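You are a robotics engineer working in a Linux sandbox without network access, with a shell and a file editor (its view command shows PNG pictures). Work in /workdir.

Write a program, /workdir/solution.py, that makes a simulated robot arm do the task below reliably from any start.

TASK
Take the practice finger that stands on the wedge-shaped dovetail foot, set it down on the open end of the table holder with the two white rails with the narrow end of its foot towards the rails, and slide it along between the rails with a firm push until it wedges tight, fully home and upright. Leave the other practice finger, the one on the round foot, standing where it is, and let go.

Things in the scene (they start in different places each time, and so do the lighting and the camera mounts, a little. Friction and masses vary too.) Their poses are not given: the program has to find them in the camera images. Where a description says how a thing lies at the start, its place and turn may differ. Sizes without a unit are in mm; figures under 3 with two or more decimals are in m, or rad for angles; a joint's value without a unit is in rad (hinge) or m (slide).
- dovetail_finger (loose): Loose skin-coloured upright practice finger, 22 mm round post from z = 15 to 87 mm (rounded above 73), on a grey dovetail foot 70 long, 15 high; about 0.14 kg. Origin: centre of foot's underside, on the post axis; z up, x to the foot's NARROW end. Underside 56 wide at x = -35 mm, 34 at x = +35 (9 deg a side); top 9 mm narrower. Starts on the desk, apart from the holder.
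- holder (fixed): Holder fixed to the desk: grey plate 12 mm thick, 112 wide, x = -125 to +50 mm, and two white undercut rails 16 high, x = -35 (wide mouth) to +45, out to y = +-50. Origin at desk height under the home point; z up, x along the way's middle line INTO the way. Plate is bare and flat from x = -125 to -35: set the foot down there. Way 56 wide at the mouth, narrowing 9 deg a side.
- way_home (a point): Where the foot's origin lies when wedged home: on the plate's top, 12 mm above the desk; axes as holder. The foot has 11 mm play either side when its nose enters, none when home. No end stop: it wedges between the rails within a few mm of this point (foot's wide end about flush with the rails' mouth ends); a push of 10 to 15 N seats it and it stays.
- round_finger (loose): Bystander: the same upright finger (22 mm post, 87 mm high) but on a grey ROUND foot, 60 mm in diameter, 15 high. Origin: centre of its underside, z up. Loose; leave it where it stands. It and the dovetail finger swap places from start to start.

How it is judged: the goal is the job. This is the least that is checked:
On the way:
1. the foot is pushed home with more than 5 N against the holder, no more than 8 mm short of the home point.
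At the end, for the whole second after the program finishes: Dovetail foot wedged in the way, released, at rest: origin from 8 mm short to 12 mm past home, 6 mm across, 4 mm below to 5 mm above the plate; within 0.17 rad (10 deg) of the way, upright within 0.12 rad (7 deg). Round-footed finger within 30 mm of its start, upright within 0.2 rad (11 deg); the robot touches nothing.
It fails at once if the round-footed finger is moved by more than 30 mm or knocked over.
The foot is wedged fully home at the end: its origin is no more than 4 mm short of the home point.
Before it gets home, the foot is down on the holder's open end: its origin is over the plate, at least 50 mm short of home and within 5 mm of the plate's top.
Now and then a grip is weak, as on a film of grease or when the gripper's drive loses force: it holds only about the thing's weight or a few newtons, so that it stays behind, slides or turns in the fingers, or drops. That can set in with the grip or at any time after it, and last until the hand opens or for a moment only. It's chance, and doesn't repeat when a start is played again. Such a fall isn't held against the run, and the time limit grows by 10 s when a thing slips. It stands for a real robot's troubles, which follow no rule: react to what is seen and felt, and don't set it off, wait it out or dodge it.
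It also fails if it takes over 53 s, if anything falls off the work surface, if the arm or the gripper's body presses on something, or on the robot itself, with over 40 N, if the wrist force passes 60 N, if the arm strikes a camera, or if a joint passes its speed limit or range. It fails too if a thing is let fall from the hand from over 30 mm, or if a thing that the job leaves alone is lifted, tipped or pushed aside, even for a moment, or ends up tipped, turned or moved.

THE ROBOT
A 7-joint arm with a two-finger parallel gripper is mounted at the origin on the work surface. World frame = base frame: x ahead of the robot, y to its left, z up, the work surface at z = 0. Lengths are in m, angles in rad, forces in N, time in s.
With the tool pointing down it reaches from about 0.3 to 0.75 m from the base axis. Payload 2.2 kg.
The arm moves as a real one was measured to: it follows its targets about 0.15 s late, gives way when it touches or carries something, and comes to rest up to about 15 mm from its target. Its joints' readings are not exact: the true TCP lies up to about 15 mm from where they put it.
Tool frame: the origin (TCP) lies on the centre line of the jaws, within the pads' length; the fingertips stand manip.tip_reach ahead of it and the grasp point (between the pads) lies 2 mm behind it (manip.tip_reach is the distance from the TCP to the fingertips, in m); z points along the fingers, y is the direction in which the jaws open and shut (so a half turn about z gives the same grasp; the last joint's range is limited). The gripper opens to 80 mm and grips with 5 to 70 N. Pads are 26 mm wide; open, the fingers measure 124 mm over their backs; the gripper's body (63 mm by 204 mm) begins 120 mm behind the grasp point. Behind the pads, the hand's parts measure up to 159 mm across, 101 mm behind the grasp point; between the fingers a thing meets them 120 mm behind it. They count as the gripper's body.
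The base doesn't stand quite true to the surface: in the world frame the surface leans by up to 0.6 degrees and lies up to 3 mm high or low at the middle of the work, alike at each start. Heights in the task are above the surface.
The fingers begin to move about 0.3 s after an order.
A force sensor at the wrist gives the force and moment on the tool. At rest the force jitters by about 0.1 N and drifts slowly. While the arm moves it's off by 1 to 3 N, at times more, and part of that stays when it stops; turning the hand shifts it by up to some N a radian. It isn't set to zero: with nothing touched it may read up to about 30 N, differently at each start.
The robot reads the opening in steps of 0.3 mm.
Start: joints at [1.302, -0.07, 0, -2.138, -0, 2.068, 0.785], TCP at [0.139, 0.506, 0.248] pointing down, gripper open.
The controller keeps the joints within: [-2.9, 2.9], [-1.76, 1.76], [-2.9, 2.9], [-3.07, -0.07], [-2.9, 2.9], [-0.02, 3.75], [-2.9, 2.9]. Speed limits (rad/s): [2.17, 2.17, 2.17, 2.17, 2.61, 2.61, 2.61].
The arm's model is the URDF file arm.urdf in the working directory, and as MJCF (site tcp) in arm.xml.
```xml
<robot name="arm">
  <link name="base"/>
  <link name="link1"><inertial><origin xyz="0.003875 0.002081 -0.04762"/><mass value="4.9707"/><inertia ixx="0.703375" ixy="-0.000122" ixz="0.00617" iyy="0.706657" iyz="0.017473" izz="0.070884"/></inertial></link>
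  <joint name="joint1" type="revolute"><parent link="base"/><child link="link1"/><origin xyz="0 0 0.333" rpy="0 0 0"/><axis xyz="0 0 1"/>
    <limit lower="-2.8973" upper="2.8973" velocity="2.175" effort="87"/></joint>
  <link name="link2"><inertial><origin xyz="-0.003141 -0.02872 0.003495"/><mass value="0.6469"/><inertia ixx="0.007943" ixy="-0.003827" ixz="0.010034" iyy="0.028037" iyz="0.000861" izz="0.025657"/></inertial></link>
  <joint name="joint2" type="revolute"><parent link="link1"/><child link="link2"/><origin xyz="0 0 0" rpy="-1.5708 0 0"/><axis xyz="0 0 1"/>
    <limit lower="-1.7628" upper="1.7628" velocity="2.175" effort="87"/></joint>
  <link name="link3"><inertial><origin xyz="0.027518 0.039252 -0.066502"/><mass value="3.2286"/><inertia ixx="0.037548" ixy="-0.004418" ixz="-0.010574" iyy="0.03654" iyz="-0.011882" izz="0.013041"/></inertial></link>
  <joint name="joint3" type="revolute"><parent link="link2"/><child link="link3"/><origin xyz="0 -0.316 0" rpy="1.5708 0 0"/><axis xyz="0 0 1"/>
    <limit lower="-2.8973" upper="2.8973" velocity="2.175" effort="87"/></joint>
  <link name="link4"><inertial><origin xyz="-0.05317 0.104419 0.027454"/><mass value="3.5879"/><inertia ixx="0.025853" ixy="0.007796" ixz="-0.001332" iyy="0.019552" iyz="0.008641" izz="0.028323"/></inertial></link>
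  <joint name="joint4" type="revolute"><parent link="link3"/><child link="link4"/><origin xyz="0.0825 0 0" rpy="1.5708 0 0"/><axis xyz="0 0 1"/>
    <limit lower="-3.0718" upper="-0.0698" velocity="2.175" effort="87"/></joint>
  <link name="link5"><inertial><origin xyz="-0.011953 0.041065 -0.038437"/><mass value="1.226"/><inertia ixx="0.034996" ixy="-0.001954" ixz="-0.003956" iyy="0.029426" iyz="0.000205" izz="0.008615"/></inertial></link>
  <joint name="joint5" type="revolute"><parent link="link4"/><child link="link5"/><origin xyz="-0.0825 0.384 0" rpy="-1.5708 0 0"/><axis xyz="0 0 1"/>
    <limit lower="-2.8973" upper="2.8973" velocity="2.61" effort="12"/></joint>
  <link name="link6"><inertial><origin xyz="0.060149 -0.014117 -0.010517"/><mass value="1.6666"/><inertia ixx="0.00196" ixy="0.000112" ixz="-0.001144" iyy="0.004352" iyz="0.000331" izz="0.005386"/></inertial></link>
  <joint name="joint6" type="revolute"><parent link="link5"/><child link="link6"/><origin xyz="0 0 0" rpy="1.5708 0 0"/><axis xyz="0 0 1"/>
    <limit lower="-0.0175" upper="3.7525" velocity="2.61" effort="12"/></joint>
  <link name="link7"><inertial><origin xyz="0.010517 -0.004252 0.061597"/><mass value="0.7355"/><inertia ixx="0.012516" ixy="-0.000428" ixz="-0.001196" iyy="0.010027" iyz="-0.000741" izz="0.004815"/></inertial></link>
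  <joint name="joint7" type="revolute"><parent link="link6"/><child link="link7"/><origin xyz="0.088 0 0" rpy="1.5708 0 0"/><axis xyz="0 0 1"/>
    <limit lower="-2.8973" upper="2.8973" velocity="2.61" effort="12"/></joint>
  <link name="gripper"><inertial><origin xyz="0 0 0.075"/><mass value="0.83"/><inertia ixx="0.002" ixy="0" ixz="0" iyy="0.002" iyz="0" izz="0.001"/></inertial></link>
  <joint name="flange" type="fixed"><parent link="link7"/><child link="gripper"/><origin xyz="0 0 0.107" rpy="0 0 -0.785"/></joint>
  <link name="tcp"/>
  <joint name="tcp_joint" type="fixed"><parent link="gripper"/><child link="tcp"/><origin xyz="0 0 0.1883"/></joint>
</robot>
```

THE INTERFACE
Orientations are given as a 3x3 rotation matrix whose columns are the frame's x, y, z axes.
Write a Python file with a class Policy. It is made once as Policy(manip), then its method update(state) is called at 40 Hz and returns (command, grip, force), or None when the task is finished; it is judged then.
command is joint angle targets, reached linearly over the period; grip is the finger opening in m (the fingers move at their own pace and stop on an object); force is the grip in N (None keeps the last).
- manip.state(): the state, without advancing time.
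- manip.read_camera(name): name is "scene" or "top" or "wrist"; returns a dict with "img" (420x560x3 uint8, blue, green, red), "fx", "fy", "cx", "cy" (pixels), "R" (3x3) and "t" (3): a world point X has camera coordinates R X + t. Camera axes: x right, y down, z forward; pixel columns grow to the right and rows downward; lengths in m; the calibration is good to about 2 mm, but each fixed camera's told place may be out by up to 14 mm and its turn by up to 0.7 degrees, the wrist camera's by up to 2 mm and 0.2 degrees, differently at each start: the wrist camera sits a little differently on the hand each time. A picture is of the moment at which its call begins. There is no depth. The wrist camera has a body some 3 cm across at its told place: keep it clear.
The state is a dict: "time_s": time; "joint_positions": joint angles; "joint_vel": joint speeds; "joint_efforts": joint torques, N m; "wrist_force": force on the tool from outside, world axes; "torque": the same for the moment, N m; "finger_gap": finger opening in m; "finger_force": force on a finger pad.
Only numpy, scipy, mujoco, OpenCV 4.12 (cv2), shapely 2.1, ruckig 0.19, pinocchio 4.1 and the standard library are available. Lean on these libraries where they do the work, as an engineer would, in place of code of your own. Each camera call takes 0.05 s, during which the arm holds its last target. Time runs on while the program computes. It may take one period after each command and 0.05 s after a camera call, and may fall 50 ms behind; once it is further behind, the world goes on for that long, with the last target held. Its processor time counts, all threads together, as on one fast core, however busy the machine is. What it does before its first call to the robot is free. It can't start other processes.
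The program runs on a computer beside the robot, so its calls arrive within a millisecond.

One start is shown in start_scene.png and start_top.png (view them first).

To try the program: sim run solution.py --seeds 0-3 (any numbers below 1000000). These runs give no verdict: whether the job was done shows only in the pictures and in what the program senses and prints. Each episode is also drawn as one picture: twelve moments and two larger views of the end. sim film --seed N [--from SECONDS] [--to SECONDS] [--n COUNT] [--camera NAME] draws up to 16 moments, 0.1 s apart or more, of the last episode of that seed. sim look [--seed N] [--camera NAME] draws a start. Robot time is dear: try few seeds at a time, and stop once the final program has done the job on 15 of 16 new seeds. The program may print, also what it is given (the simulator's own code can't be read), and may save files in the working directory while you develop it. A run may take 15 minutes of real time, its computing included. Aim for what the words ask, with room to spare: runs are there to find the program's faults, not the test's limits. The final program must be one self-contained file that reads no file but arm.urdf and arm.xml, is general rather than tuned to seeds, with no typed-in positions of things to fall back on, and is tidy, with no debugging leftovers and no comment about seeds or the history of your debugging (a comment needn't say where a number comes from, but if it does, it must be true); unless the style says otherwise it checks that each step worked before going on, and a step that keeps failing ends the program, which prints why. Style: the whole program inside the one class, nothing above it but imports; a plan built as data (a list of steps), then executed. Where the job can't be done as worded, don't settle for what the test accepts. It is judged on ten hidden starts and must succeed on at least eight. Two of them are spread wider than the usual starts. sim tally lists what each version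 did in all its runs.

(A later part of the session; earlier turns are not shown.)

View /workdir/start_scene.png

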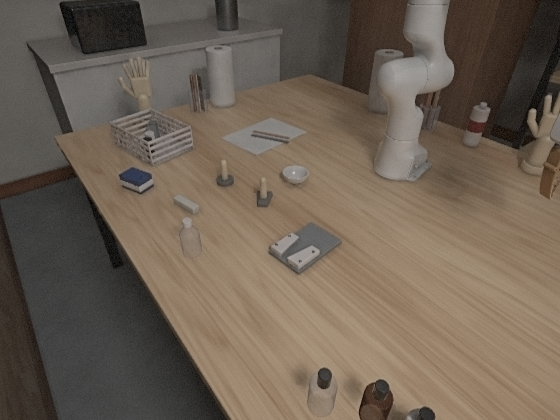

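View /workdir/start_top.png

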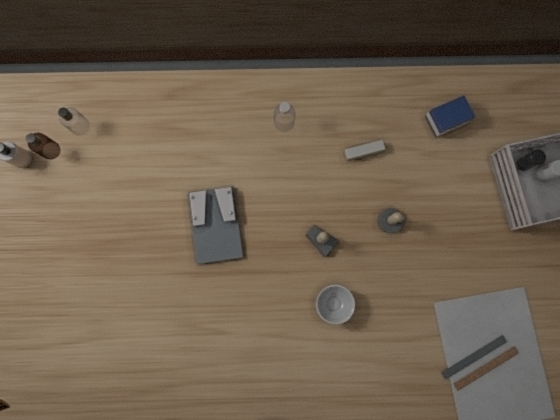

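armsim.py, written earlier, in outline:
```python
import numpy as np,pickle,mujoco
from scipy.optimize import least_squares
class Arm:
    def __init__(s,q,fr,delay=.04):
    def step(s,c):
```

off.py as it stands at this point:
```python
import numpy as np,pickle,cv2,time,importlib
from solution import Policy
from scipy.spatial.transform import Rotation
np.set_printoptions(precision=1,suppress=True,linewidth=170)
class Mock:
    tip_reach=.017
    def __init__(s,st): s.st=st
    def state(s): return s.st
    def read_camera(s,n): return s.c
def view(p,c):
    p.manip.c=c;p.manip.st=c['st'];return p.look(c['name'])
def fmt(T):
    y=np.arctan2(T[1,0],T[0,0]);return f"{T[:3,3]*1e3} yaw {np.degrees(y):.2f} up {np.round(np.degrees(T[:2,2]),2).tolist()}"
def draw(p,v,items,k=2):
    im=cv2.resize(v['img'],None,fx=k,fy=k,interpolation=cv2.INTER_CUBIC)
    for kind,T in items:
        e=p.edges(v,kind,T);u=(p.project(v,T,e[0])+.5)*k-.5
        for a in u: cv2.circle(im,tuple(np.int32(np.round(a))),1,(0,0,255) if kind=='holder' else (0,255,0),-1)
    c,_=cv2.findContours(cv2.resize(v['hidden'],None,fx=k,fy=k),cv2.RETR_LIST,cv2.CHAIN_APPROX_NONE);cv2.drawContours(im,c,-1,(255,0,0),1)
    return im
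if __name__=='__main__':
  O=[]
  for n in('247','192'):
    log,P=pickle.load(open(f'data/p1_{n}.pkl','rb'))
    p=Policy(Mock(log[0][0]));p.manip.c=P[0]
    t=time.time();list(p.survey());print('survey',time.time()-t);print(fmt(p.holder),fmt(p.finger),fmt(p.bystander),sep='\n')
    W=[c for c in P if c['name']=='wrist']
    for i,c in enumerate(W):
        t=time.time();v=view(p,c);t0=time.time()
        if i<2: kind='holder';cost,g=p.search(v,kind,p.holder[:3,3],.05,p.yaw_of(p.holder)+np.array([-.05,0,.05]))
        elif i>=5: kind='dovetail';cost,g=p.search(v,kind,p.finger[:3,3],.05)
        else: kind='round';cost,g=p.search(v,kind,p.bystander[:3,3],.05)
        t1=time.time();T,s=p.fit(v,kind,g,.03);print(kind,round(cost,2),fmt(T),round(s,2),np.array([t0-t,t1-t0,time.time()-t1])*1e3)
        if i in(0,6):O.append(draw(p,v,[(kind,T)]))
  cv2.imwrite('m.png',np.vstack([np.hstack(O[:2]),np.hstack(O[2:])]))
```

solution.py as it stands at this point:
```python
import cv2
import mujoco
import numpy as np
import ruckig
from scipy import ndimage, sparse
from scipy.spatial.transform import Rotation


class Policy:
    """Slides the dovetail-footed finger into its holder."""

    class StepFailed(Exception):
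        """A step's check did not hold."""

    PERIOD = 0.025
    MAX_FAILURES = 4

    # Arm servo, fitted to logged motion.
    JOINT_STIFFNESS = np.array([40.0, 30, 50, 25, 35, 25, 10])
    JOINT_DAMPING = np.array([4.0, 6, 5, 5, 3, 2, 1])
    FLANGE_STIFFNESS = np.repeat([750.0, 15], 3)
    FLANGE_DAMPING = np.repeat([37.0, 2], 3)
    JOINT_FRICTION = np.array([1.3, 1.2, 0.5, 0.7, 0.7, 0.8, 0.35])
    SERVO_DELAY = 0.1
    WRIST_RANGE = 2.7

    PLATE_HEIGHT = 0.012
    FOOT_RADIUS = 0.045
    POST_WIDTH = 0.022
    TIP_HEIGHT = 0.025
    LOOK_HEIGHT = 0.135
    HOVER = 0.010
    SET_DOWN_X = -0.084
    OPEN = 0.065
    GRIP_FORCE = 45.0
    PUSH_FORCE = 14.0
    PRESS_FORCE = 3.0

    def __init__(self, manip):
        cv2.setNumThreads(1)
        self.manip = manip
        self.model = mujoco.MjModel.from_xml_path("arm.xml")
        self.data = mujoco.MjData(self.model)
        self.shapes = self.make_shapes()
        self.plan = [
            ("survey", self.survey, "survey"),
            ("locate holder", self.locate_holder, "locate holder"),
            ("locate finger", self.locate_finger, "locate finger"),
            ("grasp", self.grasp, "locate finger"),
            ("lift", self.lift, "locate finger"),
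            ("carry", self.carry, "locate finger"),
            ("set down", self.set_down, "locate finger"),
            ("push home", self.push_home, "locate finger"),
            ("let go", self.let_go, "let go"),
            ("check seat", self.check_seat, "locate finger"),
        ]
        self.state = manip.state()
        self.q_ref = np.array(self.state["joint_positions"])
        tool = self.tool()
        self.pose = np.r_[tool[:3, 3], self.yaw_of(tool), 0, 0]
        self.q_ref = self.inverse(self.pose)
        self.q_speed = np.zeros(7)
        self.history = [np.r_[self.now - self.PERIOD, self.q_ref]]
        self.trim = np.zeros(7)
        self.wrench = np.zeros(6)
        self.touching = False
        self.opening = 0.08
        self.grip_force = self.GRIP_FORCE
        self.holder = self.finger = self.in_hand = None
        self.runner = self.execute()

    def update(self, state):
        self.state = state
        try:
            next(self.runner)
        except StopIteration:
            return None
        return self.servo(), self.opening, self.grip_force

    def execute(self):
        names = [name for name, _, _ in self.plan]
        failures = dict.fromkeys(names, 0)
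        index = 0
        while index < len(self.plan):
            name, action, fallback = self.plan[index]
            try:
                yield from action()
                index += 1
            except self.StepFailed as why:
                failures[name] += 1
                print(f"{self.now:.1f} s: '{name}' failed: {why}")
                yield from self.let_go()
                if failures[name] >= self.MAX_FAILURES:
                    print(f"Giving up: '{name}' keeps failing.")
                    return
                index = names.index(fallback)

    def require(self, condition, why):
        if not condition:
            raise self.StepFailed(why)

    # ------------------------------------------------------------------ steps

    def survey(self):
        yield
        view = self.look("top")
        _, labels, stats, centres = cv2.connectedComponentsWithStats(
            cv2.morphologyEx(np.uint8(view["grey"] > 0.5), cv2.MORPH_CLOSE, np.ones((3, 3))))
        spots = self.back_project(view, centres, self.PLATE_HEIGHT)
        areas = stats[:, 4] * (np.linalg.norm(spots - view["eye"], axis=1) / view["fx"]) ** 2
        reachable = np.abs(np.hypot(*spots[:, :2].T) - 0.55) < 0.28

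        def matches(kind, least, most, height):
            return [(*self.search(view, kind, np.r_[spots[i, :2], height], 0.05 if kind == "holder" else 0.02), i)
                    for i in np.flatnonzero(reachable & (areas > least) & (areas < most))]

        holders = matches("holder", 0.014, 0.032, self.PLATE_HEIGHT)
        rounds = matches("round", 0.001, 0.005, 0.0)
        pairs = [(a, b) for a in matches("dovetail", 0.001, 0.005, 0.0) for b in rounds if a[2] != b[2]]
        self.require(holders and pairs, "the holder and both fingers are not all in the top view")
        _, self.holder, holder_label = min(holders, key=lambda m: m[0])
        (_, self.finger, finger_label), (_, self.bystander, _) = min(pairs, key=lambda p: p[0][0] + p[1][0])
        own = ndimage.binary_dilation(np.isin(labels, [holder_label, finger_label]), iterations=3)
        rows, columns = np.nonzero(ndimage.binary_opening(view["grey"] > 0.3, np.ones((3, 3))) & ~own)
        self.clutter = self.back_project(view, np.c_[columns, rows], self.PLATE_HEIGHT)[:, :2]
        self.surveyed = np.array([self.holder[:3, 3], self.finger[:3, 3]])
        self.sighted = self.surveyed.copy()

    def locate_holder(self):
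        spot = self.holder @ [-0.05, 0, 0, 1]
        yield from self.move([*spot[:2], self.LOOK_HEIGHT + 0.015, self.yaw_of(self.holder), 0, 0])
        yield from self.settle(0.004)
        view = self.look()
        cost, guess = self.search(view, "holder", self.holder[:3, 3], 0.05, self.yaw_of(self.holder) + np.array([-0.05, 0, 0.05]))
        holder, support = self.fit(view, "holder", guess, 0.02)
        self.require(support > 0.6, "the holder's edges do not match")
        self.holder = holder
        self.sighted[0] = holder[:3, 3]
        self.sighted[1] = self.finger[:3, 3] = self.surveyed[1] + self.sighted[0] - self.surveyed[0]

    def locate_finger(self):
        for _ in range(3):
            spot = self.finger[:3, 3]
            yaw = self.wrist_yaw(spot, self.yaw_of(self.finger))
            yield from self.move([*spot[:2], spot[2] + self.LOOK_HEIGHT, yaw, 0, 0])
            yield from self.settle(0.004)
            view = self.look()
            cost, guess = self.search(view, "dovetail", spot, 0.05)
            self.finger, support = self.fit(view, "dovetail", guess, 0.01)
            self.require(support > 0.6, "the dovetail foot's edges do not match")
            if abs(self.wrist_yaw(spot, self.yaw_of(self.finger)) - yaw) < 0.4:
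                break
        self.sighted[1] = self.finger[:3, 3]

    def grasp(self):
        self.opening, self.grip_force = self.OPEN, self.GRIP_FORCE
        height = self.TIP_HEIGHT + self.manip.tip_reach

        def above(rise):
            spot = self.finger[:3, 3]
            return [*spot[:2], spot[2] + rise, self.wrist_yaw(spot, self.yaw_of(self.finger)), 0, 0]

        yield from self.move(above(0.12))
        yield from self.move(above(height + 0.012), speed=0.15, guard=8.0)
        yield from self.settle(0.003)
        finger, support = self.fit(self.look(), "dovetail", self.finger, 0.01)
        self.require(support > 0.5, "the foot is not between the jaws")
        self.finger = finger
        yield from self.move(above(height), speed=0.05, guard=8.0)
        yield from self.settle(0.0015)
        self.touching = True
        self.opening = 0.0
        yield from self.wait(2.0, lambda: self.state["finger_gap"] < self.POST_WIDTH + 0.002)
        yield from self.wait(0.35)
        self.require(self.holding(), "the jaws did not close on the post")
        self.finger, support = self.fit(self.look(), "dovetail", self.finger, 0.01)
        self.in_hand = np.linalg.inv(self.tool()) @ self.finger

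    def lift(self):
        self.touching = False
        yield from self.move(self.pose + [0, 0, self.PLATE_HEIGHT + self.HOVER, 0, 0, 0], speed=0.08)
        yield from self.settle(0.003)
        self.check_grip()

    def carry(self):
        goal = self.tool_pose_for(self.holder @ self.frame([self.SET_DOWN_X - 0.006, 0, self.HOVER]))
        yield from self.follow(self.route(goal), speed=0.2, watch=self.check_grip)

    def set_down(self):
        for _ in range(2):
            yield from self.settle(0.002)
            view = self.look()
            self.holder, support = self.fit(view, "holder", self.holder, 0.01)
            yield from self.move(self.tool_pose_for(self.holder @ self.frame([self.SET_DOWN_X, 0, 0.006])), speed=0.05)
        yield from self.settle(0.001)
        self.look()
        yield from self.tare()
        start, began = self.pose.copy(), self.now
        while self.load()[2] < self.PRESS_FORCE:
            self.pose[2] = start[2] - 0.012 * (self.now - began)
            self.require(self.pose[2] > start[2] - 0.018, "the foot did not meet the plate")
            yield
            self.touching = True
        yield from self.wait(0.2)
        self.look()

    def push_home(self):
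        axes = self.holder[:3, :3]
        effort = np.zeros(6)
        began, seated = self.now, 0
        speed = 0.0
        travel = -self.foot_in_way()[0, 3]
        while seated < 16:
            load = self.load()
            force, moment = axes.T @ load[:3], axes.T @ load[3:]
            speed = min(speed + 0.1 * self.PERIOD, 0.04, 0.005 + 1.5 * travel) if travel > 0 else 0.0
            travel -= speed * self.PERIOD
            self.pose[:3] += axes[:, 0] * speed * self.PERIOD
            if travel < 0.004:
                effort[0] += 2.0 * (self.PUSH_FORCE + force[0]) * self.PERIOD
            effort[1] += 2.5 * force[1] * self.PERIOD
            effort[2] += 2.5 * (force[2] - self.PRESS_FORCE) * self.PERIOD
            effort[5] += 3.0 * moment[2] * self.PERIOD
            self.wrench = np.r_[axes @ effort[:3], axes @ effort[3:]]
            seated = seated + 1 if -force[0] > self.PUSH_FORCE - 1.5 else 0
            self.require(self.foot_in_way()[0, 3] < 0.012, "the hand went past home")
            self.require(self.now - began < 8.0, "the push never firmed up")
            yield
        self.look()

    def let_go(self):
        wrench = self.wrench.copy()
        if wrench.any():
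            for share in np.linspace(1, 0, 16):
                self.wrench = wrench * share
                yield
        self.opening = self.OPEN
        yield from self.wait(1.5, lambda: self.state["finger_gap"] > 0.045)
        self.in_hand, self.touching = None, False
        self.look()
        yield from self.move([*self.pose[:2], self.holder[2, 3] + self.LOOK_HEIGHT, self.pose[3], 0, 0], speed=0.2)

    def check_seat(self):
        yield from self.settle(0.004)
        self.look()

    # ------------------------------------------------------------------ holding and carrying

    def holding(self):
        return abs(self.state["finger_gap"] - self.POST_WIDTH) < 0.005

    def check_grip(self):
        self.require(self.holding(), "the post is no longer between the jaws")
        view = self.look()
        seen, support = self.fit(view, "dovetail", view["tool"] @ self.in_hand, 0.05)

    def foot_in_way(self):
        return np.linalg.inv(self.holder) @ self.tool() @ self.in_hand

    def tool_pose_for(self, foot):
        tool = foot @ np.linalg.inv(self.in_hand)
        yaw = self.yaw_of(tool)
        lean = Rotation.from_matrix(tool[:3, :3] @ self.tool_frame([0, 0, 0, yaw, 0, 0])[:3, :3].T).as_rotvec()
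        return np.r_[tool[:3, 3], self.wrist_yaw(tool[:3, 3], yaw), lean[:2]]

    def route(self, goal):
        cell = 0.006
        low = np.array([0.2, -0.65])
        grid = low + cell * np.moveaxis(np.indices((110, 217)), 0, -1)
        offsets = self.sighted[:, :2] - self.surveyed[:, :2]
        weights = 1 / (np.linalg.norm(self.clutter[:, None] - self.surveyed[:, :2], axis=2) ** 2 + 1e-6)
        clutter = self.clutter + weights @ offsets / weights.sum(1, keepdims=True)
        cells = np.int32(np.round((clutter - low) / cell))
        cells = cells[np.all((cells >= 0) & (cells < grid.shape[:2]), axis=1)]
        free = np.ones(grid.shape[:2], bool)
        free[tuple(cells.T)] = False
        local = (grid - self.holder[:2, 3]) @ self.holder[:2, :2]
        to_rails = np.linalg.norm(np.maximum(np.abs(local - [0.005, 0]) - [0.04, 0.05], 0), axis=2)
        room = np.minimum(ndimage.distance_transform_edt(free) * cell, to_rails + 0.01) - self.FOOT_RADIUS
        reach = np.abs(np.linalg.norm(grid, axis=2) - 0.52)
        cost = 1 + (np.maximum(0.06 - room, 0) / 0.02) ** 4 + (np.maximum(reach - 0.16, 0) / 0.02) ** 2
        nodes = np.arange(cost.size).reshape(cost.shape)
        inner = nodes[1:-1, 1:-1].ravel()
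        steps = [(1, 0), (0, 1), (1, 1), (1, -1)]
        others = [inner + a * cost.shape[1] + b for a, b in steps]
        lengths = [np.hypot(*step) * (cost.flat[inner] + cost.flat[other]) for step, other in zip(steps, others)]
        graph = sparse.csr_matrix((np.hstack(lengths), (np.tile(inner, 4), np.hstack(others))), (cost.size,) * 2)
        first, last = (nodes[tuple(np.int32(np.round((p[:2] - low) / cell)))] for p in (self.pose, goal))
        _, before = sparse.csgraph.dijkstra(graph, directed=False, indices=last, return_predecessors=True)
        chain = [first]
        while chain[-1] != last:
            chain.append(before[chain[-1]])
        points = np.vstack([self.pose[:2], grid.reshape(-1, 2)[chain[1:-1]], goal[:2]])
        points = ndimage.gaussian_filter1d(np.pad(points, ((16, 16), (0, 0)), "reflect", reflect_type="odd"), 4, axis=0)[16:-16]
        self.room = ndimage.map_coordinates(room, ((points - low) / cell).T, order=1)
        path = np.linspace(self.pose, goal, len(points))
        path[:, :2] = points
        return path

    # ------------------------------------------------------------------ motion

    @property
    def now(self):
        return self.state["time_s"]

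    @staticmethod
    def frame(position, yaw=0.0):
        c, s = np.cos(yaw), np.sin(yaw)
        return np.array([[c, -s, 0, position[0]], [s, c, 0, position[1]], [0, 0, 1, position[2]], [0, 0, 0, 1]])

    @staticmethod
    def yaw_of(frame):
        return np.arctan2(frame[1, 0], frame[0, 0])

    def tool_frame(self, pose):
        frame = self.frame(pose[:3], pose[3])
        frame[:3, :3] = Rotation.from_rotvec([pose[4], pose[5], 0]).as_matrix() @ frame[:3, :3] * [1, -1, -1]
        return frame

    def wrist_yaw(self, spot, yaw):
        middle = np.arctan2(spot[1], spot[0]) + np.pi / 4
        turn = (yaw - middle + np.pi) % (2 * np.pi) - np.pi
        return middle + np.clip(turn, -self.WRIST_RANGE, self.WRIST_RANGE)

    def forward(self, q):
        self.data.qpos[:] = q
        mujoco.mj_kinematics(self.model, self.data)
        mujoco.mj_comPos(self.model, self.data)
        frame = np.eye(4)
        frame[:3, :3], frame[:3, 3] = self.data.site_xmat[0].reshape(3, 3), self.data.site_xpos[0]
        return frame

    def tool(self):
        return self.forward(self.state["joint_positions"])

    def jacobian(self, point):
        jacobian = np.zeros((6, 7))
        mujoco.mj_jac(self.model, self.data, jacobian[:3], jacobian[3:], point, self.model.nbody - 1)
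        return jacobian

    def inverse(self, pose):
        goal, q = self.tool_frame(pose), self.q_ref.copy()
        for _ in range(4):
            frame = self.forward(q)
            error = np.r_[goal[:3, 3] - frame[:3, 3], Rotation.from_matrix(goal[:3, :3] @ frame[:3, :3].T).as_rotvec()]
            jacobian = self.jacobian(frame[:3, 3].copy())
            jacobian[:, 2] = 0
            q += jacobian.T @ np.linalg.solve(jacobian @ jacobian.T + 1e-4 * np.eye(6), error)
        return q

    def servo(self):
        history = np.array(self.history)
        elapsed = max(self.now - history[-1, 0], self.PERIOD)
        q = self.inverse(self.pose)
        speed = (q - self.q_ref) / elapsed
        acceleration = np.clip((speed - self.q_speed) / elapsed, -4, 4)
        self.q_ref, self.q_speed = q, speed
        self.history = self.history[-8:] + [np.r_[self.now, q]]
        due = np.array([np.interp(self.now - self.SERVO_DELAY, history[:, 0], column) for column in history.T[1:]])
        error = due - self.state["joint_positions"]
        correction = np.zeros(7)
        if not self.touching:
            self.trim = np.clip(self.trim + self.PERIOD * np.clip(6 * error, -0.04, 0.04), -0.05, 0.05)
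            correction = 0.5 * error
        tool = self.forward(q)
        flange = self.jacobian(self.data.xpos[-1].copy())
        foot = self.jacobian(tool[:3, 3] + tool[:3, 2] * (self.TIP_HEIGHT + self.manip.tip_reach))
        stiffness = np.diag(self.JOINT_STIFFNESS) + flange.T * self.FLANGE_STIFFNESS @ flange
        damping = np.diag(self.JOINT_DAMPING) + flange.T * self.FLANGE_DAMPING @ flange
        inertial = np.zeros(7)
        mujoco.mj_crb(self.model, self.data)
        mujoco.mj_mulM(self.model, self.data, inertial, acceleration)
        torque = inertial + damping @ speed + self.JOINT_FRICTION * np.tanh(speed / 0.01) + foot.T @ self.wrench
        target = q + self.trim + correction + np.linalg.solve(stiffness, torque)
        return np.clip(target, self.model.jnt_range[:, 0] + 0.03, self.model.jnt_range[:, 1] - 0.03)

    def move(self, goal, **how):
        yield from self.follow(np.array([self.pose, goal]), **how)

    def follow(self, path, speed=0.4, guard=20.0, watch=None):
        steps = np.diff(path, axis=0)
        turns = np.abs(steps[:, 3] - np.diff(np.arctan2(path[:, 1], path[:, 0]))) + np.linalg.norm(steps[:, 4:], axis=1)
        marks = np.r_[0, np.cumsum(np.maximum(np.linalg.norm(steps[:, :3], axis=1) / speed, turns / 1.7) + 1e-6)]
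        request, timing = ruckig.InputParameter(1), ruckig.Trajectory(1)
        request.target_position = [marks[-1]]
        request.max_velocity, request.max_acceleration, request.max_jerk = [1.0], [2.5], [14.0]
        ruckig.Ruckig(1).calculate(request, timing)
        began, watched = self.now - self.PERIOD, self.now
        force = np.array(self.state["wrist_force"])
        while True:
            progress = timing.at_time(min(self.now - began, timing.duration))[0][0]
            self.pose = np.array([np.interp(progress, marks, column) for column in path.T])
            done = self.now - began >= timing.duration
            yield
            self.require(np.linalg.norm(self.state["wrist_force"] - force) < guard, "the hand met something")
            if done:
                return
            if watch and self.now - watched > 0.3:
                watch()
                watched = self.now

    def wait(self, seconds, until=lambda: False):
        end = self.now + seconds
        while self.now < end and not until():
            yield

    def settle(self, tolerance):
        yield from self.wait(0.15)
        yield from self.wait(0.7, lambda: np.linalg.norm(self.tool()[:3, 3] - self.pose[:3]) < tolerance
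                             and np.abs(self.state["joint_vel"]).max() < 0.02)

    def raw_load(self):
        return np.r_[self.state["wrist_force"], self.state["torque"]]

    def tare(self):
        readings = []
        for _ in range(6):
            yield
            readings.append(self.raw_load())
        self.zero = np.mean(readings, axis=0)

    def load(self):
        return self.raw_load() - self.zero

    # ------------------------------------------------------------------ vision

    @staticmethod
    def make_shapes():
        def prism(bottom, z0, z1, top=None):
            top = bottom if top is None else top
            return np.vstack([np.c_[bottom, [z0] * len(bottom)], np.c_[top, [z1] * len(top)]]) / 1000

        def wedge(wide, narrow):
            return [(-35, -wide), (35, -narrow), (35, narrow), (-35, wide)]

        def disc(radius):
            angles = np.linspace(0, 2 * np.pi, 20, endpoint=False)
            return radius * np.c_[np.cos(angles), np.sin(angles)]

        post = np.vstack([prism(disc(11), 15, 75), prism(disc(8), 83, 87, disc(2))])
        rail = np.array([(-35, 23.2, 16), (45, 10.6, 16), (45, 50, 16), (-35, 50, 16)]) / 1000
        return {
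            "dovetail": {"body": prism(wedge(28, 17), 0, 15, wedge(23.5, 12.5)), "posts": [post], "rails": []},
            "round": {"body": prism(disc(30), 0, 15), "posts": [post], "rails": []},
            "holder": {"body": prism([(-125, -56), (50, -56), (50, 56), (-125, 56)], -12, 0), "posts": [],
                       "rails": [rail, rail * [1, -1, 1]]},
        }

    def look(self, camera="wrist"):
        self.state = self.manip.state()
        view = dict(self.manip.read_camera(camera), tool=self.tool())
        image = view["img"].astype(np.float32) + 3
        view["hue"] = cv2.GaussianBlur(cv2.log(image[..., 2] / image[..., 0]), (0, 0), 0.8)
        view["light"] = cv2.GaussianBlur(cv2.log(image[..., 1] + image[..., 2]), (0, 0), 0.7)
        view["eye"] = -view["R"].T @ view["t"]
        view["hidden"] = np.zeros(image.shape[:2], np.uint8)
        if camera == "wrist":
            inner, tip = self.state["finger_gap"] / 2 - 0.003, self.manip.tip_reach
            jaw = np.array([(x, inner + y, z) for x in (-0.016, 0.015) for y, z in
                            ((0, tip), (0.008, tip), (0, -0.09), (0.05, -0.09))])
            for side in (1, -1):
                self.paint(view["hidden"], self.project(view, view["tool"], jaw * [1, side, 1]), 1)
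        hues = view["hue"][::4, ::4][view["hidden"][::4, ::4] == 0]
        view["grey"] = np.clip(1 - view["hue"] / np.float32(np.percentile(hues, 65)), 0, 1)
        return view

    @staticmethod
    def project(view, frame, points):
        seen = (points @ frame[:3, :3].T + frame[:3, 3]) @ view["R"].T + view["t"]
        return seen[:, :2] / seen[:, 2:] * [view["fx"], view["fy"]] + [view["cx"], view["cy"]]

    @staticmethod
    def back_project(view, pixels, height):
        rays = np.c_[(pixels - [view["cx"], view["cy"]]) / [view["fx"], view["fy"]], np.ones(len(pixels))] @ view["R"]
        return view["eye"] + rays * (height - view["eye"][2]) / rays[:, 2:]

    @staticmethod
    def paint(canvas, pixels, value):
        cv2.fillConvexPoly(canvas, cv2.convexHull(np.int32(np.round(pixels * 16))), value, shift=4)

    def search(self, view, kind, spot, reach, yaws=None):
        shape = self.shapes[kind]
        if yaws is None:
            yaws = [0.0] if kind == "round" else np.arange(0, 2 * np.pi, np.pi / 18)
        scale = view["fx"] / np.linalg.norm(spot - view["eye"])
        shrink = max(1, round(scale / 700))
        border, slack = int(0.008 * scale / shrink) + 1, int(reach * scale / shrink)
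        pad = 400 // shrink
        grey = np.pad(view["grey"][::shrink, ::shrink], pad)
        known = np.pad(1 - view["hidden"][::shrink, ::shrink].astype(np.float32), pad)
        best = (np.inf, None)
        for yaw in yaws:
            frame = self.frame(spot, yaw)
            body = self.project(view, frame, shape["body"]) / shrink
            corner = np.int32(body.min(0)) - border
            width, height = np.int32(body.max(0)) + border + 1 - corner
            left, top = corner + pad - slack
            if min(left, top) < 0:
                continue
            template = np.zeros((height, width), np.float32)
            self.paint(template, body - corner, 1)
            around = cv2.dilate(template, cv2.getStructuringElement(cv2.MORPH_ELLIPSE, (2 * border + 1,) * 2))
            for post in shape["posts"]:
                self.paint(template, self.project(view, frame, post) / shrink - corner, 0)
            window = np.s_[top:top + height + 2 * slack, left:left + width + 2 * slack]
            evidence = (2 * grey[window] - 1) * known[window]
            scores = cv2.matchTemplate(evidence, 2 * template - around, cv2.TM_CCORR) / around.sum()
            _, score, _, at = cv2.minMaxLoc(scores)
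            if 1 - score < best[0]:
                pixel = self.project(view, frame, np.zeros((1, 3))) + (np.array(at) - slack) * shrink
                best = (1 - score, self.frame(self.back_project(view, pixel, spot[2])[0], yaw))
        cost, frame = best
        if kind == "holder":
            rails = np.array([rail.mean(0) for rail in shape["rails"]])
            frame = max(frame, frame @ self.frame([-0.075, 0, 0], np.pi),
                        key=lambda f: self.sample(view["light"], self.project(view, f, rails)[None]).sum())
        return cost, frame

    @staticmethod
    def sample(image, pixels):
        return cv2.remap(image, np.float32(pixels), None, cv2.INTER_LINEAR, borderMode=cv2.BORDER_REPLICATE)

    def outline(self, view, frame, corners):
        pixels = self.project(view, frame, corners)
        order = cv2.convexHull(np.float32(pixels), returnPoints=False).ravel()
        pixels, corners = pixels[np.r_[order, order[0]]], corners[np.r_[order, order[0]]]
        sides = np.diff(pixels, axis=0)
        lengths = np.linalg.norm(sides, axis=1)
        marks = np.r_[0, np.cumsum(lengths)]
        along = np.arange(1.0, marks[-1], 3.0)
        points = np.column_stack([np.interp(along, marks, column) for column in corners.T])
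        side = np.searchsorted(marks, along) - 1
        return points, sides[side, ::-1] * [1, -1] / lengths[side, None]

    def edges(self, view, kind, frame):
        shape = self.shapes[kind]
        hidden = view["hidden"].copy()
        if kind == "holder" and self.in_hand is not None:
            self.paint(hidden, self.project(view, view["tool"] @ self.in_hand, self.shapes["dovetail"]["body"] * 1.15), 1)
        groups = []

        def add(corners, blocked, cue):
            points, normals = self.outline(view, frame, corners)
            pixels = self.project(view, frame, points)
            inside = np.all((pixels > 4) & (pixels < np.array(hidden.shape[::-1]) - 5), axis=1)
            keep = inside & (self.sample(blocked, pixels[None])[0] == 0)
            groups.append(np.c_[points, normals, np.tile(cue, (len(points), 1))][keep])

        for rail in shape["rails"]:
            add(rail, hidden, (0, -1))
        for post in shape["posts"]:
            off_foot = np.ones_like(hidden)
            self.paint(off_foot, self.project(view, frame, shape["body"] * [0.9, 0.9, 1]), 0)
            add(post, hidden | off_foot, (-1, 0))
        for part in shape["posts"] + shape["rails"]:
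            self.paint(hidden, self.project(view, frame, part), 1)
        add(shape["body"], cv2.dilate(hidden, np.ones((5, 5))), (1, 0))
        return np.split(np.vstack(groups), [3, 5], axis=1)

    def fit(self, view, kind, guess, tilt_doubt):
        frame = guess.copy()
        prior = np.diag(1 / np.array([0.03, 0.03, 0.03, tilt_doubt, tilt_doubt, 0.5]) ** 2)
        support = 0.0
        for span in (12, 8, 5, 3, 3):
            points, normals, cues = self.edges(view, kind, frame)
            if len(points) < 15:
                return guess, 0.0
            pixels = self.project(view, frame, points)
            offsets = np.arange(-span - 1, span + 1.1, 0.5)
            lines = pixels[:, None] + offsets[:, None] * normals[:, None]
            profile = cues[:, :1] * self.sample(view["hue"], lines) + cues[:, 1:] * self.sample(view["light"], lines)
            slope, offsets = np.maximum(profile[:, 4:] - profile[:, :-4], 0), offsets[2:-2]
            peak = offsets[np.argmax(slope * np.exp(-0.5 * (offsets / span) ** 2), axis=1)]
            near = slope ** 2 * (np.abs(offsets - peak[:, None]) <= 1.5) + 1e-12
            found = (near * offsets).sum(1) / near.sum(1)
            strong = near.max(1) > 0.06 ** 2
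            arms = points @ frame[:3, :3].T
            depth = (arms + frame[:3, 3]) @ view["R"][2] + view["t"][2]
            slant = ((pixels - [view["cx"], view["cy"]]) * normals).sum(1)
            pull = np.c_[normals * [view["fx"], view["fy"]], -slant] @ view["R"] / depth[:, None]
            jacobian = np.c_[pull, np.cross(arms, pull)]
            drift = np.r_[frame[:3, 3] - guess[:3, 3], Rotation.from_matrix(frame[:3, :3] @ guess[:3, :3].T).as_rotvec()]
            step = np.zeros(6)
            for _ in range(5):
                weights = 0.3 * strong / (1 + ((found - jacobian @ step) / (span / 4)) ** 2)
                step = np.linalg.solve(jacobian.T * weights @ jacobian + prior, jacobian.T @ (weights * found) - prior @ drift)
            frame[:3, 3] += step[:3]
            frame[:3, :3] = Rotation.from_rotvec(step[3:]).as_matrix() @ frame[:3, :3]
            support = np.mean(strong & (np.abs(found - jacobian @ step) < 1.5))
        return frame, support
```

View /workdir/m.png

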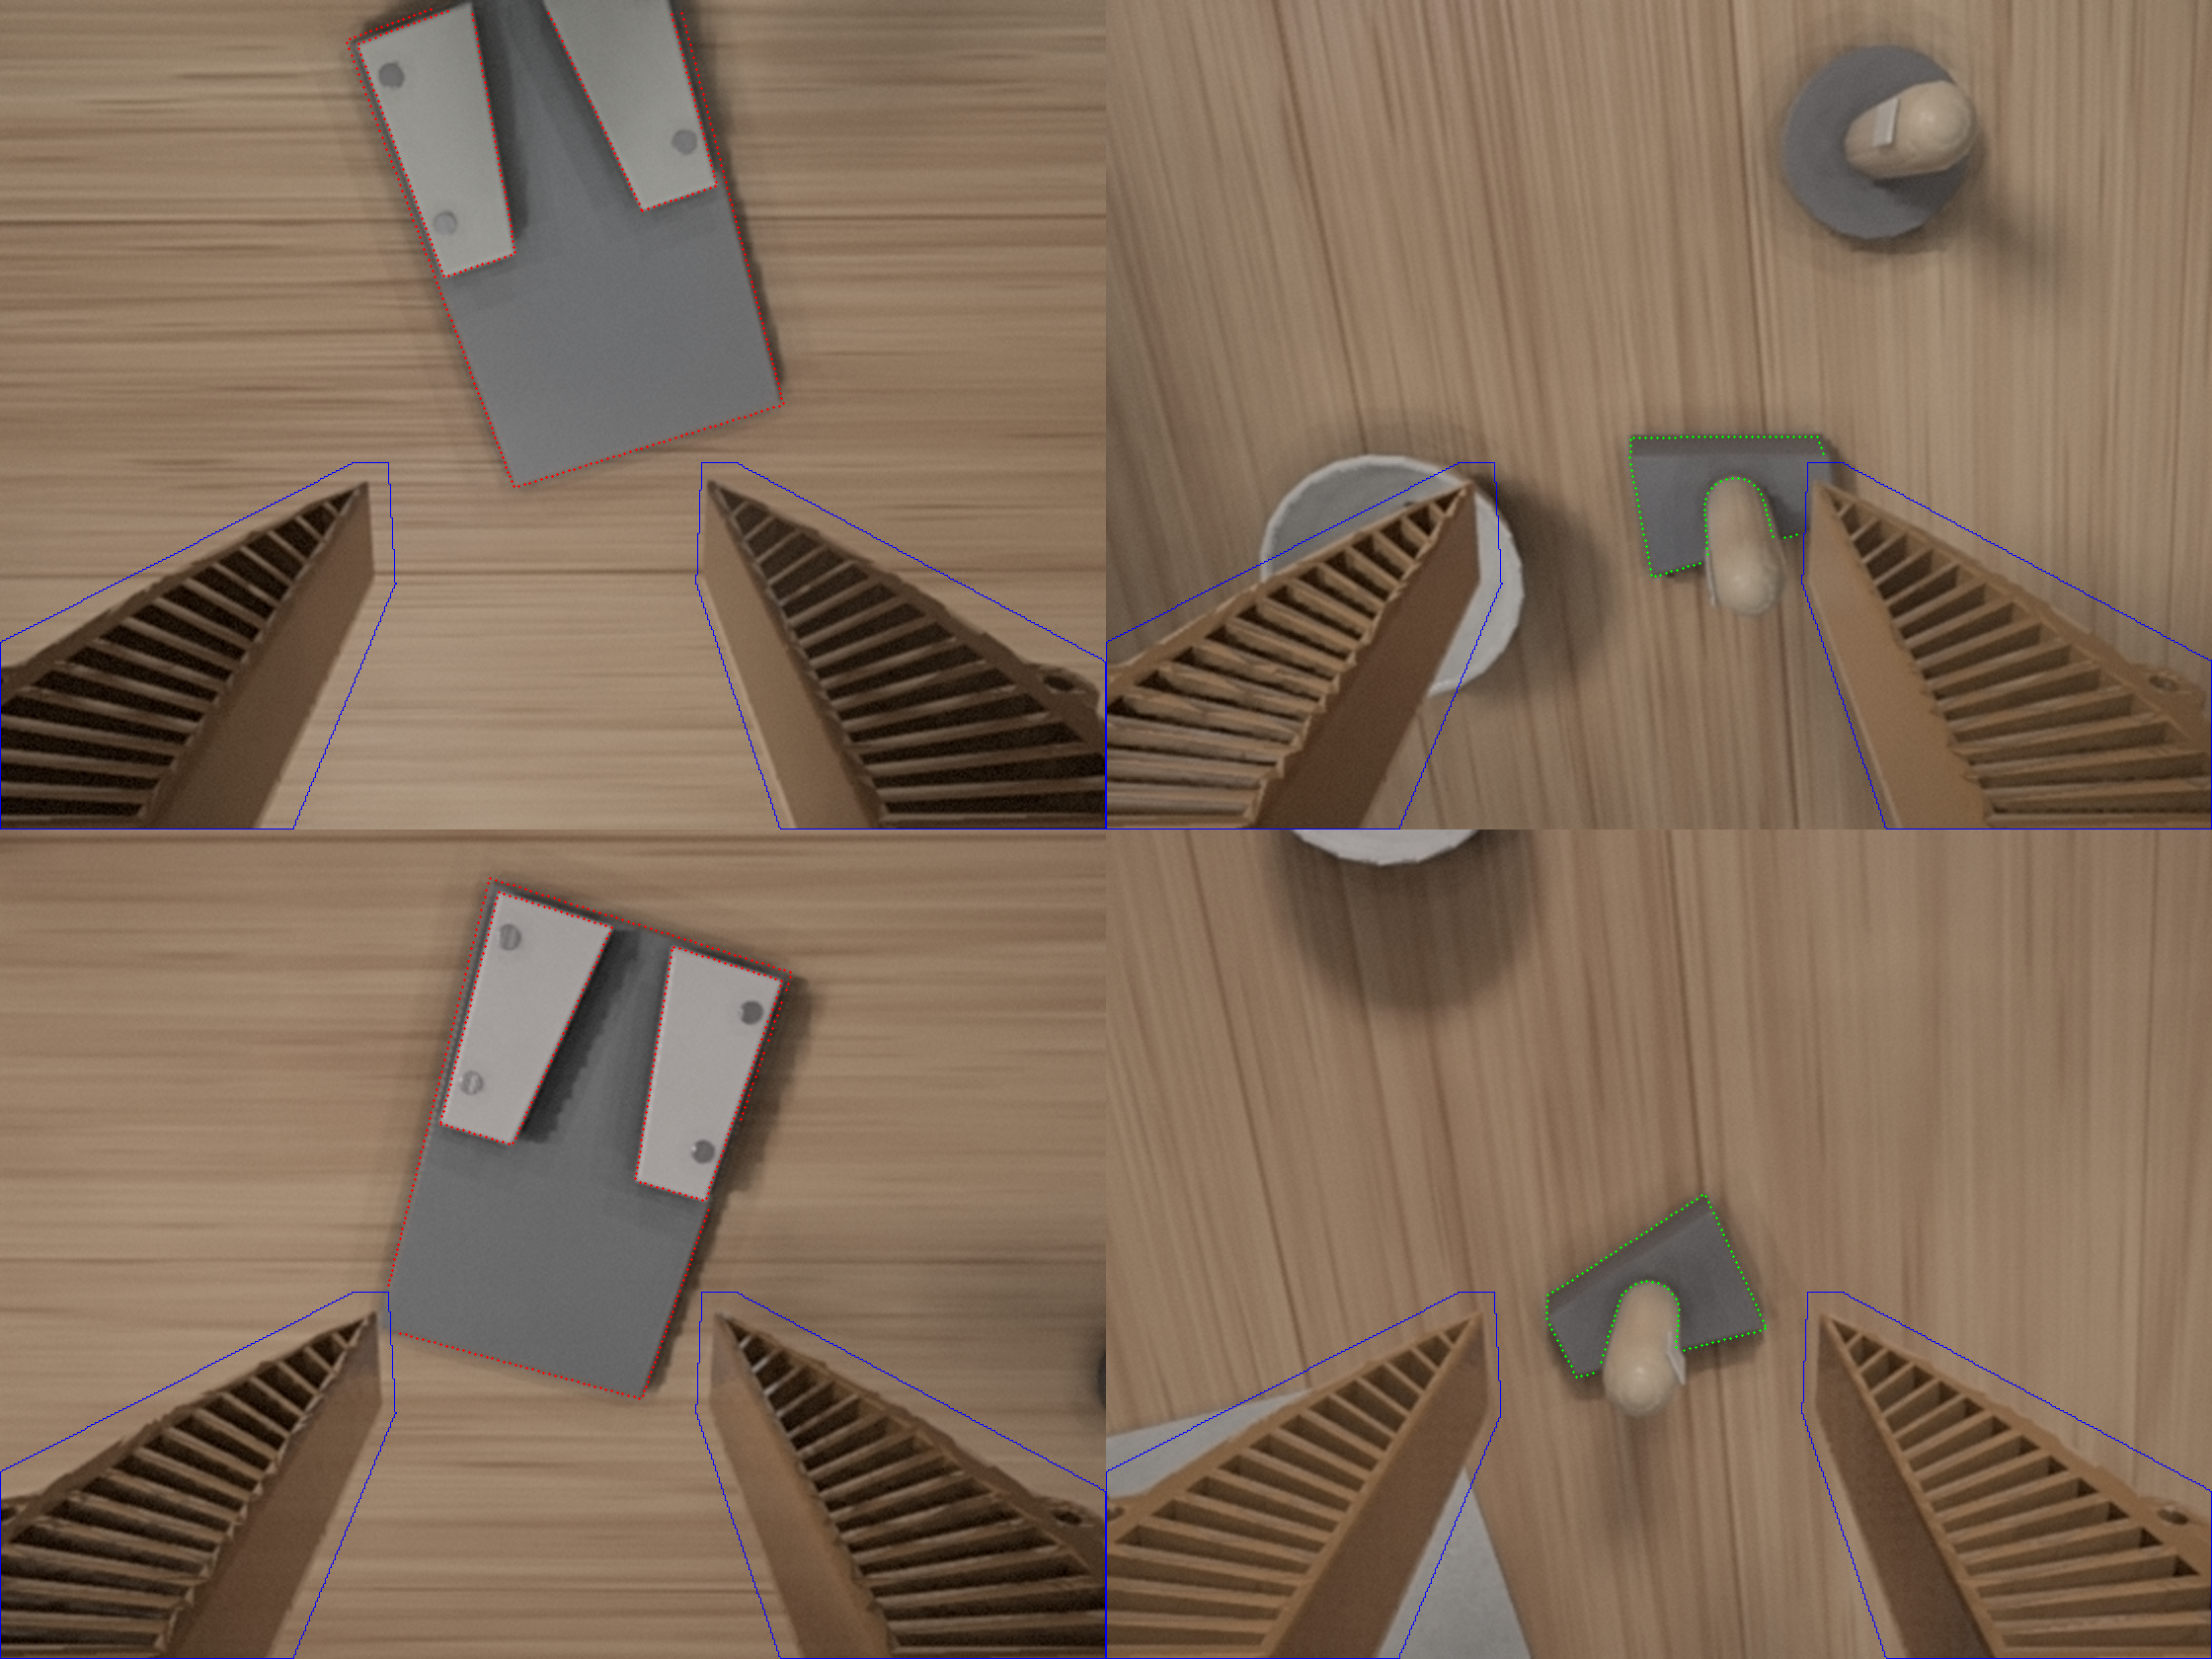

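```bash
cd /workdir; python - <<'E'
s=open('solution.py').read()
s=s.replace('''        view["light"] = cv2.GaussianBlur(cv2.log(image[..., 1] + image[..., 2]), (0, 0), 0.7)
''','''        level = np.median(image[::8, ::8, 1])
        view["warmth"] = cv2.GaussianBlur((image[..., 2] - image[..., 0]) / level, (0, 0), 0.8)
        view["light"] = cv2.GaussianBlur(image[..., 1] / level, (0, 0), 0.7)
''').replace('self.sample(view["hue"], lines)','self.sample(view["warmth"], lines)').replace('0.06 ** 2','0.035 ** 2')
open('solution.py','w').write(s)
E
python off.py
cat > t2.py <<'E'
from off import *
O=[]
for n in('247','192'):
    log,P=pickle.load(open(f'data/p1_{n}.pkl','rb'))
    p=Policy(Mock(log[0][0]));p.manip.c=P[0];list(p.survey())
    W=[c for c in P if c['name']=='wrist']
    for i in(5,6,7):
        v=view(p,W[i]);cost,g=p.search(v,'dovetail',p.finger[:3,3],.05);T,s=p.fit(v,'dovetail',g,.01)
        c=np.int32(p.project(v,T,np.array([[0,0,.03]]))[0])*4
        O.append(draw(p,v,[('dovetail',T)],4)[c[1]-300:c[1]+300,c[0]-300:c[0]+300])
cv2.imwrite('m.png',np.vstack([np.hstack(O[:3]),np.hstack(O[3:])]))
E
python t2.py
```

View /workdir/m.png

```text
survey 0.11810803413391113
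[495.9 260.4  12. ] yaw 20.00 up [0.0, 0.0]
[ 451.3 -199.7    0. ] yaw 0.00 up [0.0, 0.0]
[509.  -82.4   0. ] yaw 0.00 up [0.0, 0.0]
holder 0.2 [517.2 244.6  16.5] yaw 19.01 up [-1.48, 0.25] 1.0 [ 2.9  6.2 11.2]
holder 0.25 [515.8 246.1  15.9] yaw 19.11 up [-1.46, 0.01] 1.0 [ 2.7  9.6 11. ]
round 0.37 [ 523.5 -104.6   -1.5] yaw -4.75 up [0.14, 1.0] 0.98 [3.3 1.5 6.7]
round 0.43 [ 524.7 -110.6   -4.8] yaw 4.61 up [0.39, 0.23] 1.0 [2.8 1.2 6. ]
round 0.33 [ 529.  -101.7   -1.8] yaw 0.09 up [-0.77, 0.15] 1.0 [2.7 1.5 7.2]
dovetail 0.42 [ 465.4 -222.6   -4.5] yaw 4.47 up [-0.65, 0.39] 0.99 [ 2.9 18.1  6.3]
dovetail 0.43 [ 467.6 -226.4    1.2] yaw 4.57 up [-0.04, -0.08] 1.0 [ 3.2 17.1  6.4]
dovetail 0.36 [ 471.5 -221.3    1.6] yaw 4.75 up [-0.22, 1.36] 0.98 [ 2.5 21.9  6.2]
dovetail 0.34 [ 471.5 -221.2    1.4] yaw 4.72 up [-0.24, 1.36] 0.98 [ 4.3 21.6  6. ]
survey 0.1290745735168457
[690.6 180.4  12. ] yaw -20.00 up [0.0, 0.0]
[ 428.2 -375.3    0. ] yaw -160.00 up [0.0, 0.0]
[563.7 -59.1   0. ] yaw 0.00 up [0.0, 0.0]
holder 0.17 [686.  173.   15.7] yaw -15.64 up [-1.45, 0.82] 1.0 [ 3.   7.5 10.9]
holder 0.21 [684.9 174.6  15.6] yaw -15.58 up [-1.46, 0.79] 1.0 [ 2.9  9.7 11.3]
round 0.35 [554.2 -70.1  -3.4] yaw -2.06 up [0.41, 0.9] 1.0 [2.7 1.2 7.3]
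round 0.4 [558.8 -73.2  -1.3] yaw 1.75 up [-0.65, 0.45] 0.96 [2.9 1.3 7. ]
round 0.34 [558.6 -64.3  -3.6] yaw -2.01 up [-0.56, -0.23] 1.0 [2.6 1.1 6.9]
dovetail 0.4 [ 414.9 -384.3   -4.9] yaw -161.22 up [0.55, 1.01] 1.0 [ 2.8 23.1  6.9]
dovetail 0.38 [ 419.9 -386.4    0.4] yaw -160.31 up [-0.19, 0.19] 0.99 [ 3.  19.3  6.7]
dovetail 0.36 [ 419.7 -380.3    1.1] yaw -160.50 up [0.12, 0.95] 1.0 [ 2.6 24.   6.6]
dovetail 0.38 [ 419.6 -380.3    1.2] yaw -160.47 up [0.12, 1.03] 1.0 [ 2.9 24.7  6.8]
```

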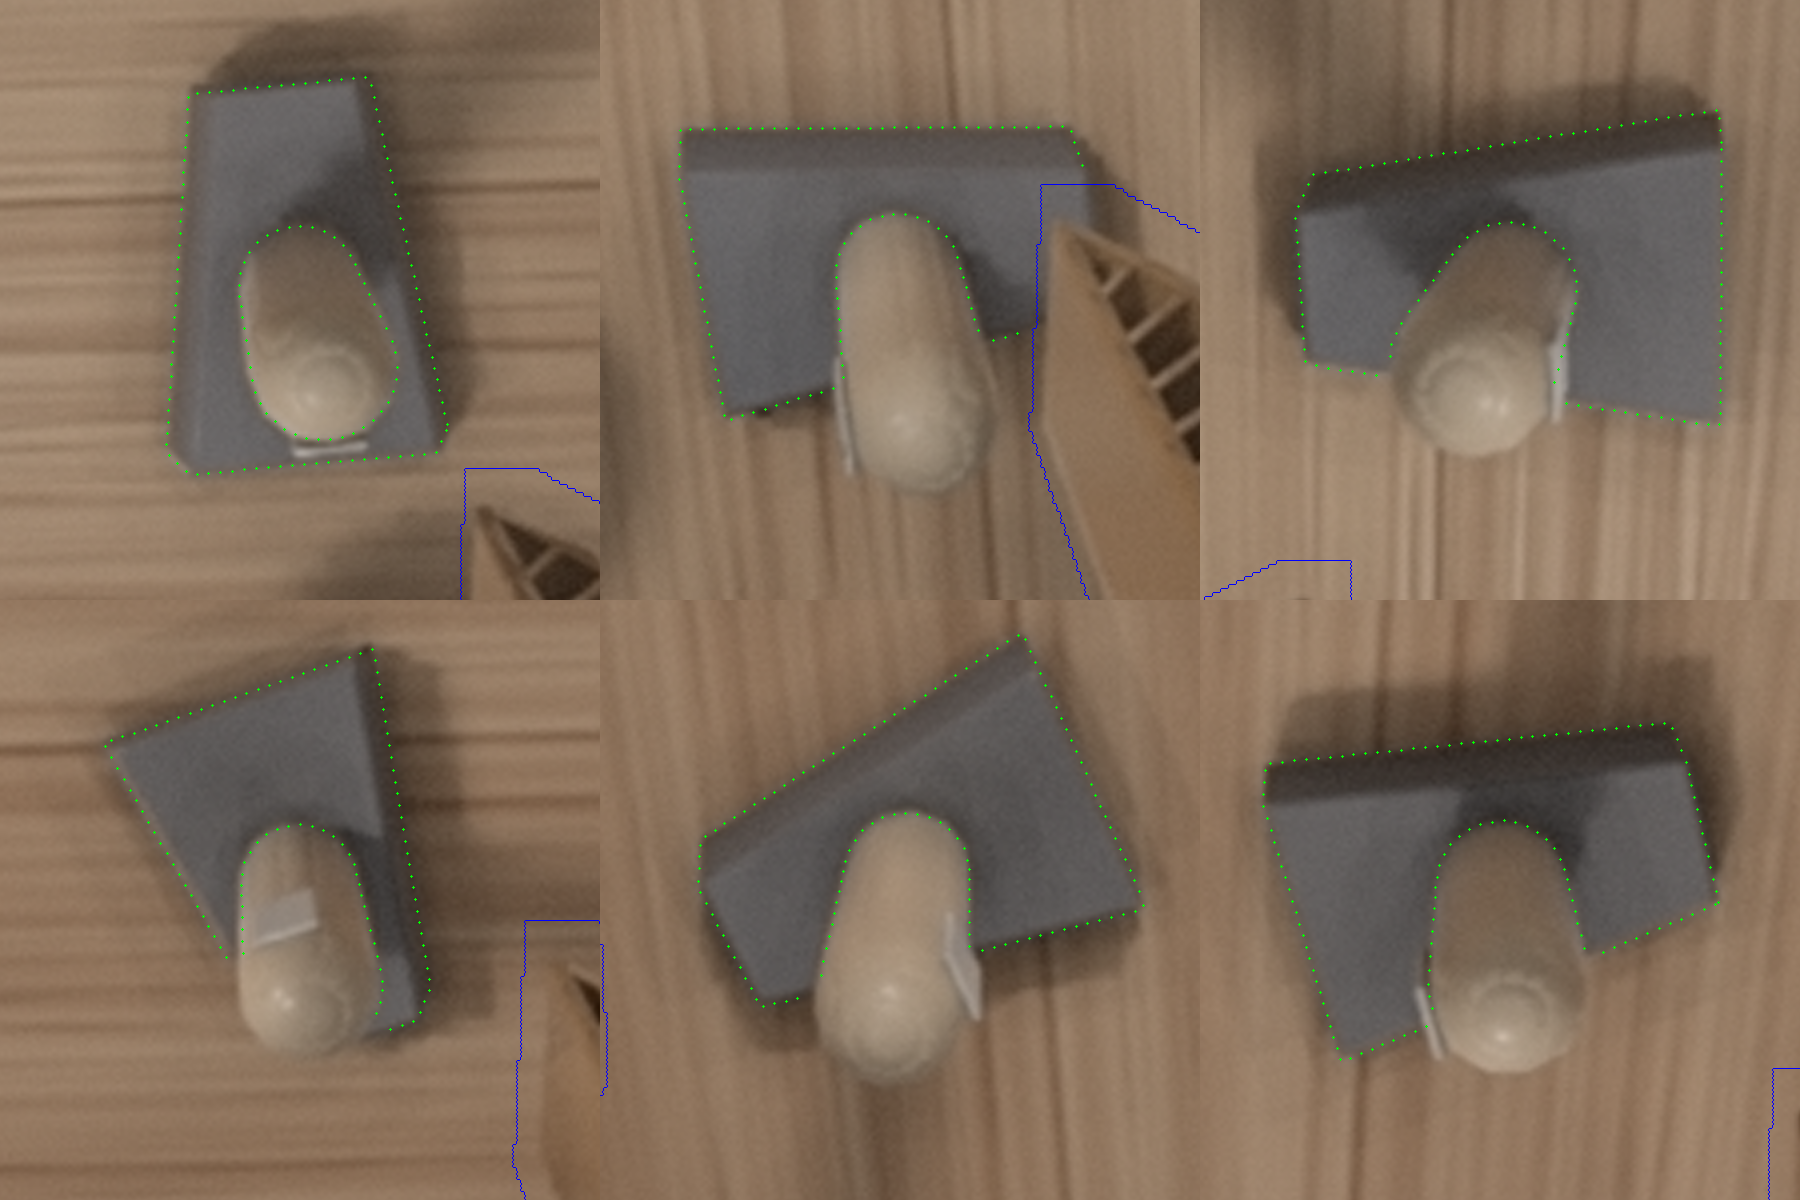

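```bash
cd /workdir; cat > t3.py <<'E'
from off import *
from armsim import Arm
np.set_printoptions(precision=1,suppress=True,linewidth=170)
q0=np.array([1.302,-0.07,0,-2.138,0,2.068,0.785])
a=Arm(q0,[1.4,1.35,.5,.8,.9,.83,.37],.075);t=0
def st(): return dict(time_s=t,joint_positions=a.D.qpos.copy(),joint_vel=a.D.qvel.copy(),wrist_force=np.zeros(3),torque=np.zeros(3),finger_gap=.08)
p=Policy(Mock(st()))
def cam():
    global t
    for k in range(2): a.step(a.c);t+=.025
def run():
    for g,kw in [([.45,.25,.15,0,0,0],{}),([.45,-.3,.135,2.8,0,0],{}),([.46,-.29,.12,2.8,0,0],{}),([.46,-.29,.054,2.8,0,0],dict(speed=.15)),([.462,-.292,.042,2.8,0,0],dict(speed=.05)),([.462,-.292,.064,2.8,0,0],dict(speed=.08)),([.6,.2,.064,0,0.02,-.02],dict(speed=.2,watch=cam)),([.603,.202,.06,0,0.02,-.02],dict(speed=.05))]:
        t0=t;E=[];V=[]
        for _ in p.move(g,**kw):
            yield
            h=np.array(p.history);due=np.array([np.interp(t-.1,h[:,0],c) for c in h.T[1:]]);E.append(p.tool()[:3,3]-p.forward(due)[:3,3]);V.append(np.abs(a.D.qvel)/[2.17,2.17,2.17,2.17,2.61,2.61,2.61])
        t1=t
        yield from p.settle(.0015)
        print(round(t1-t0,2),round(t-t1,2),'max',np.abs(E).max(0)*1e3,'end',(p.tool()[:3,3]-g[:3])*1e3,(a.D.qpos-p.q_ref)*1e3,np.max(V).round(2))
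    for k in range(6):
        yield from p.wait(.4);print((p.tool()[:3,3]-g[:3])*1e3,(a.D.qpos-p.q_ref)*1e3)
p.runner=run()
while True:
    r=p.update(st())
    if r is None:break
    a.step(r[0]);t+=.025
E
python t3.py
```

```text
1.62 0.67 max [2.3 2.3 1.3] end [0.1 0.1 0.1] [-1.9  1.2  2.   1.9  0.  -2.  -1.1] 0.4
2.88 0.43 max [3.4 4.3 3.6] end [ 0.6 -0.9 -0.3] [-2.7  2.4  1.8  2.   0.   1.5  0.2] 0.69
0.5 0.43 max [1.  4.2 2.8] end [-0.3  1.4 -0.2] [ 8.9 -1.  -6.6 -1.6  0.  -1.2  3.8] 0.08
1.05 0.15 max [2.4 1.3 2.4] end [-0.9  0.5  0.3] [-1.6 -1.7  1.4 -1.   0.  -3.1 -0.7] 0.12
0.85 0.2 max [1.5 0.6 2. ] end [-0.7  0.4  0.5] [-0.4 -2.3  0.3 -1.4  0.  -2.3  0.4] 0.05
0.88 0.15 max [1.3 1.1 2.7] end [-1.1  0.5  0.5] [-0.4 -1.7  0.   0.1 -0.  -5.8  0.3] 0.07
3.15 0.15 max [2.4 4.5 3.1] end [0.4 0.1 0.1] [ 3.4  0.5 -3.2  1.1  0.   0.1  8. ] 0.64
0.65 0.15 max [1.1 0.9 0.3] end [-0.1  0.2  0. ] [ 1.9  0.4 -1.5  1.1  0.1 -1.7 -4. ] 0.03
[ 0.1 -0.4  0. ] [ 0.9  0.4 -1.5  1.1  0.1 -1.7 -4. ]
[-0.1  0.2  0. ] [ 0.6  0.4 -0.3  1.1  0.5 -1.7 -4. ]
[-0.1  0.1  0. ] [-0.7  0.4  0.6  1.1  0.9 -1.7 -4. ]
[-0.1  0.2  0. ] [-0.8  0.4  0.9  1.1  0.9 -1.7 -0.2]
[-0.1  0.2  0. ] [-0.8  0.4  0.9  1.1  0.9 -1.7 -0. ]
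[-0.1  0.2  0. ] [-0.9  0.4  0.9  1.1  0.9 -1.7 -0. ]
```

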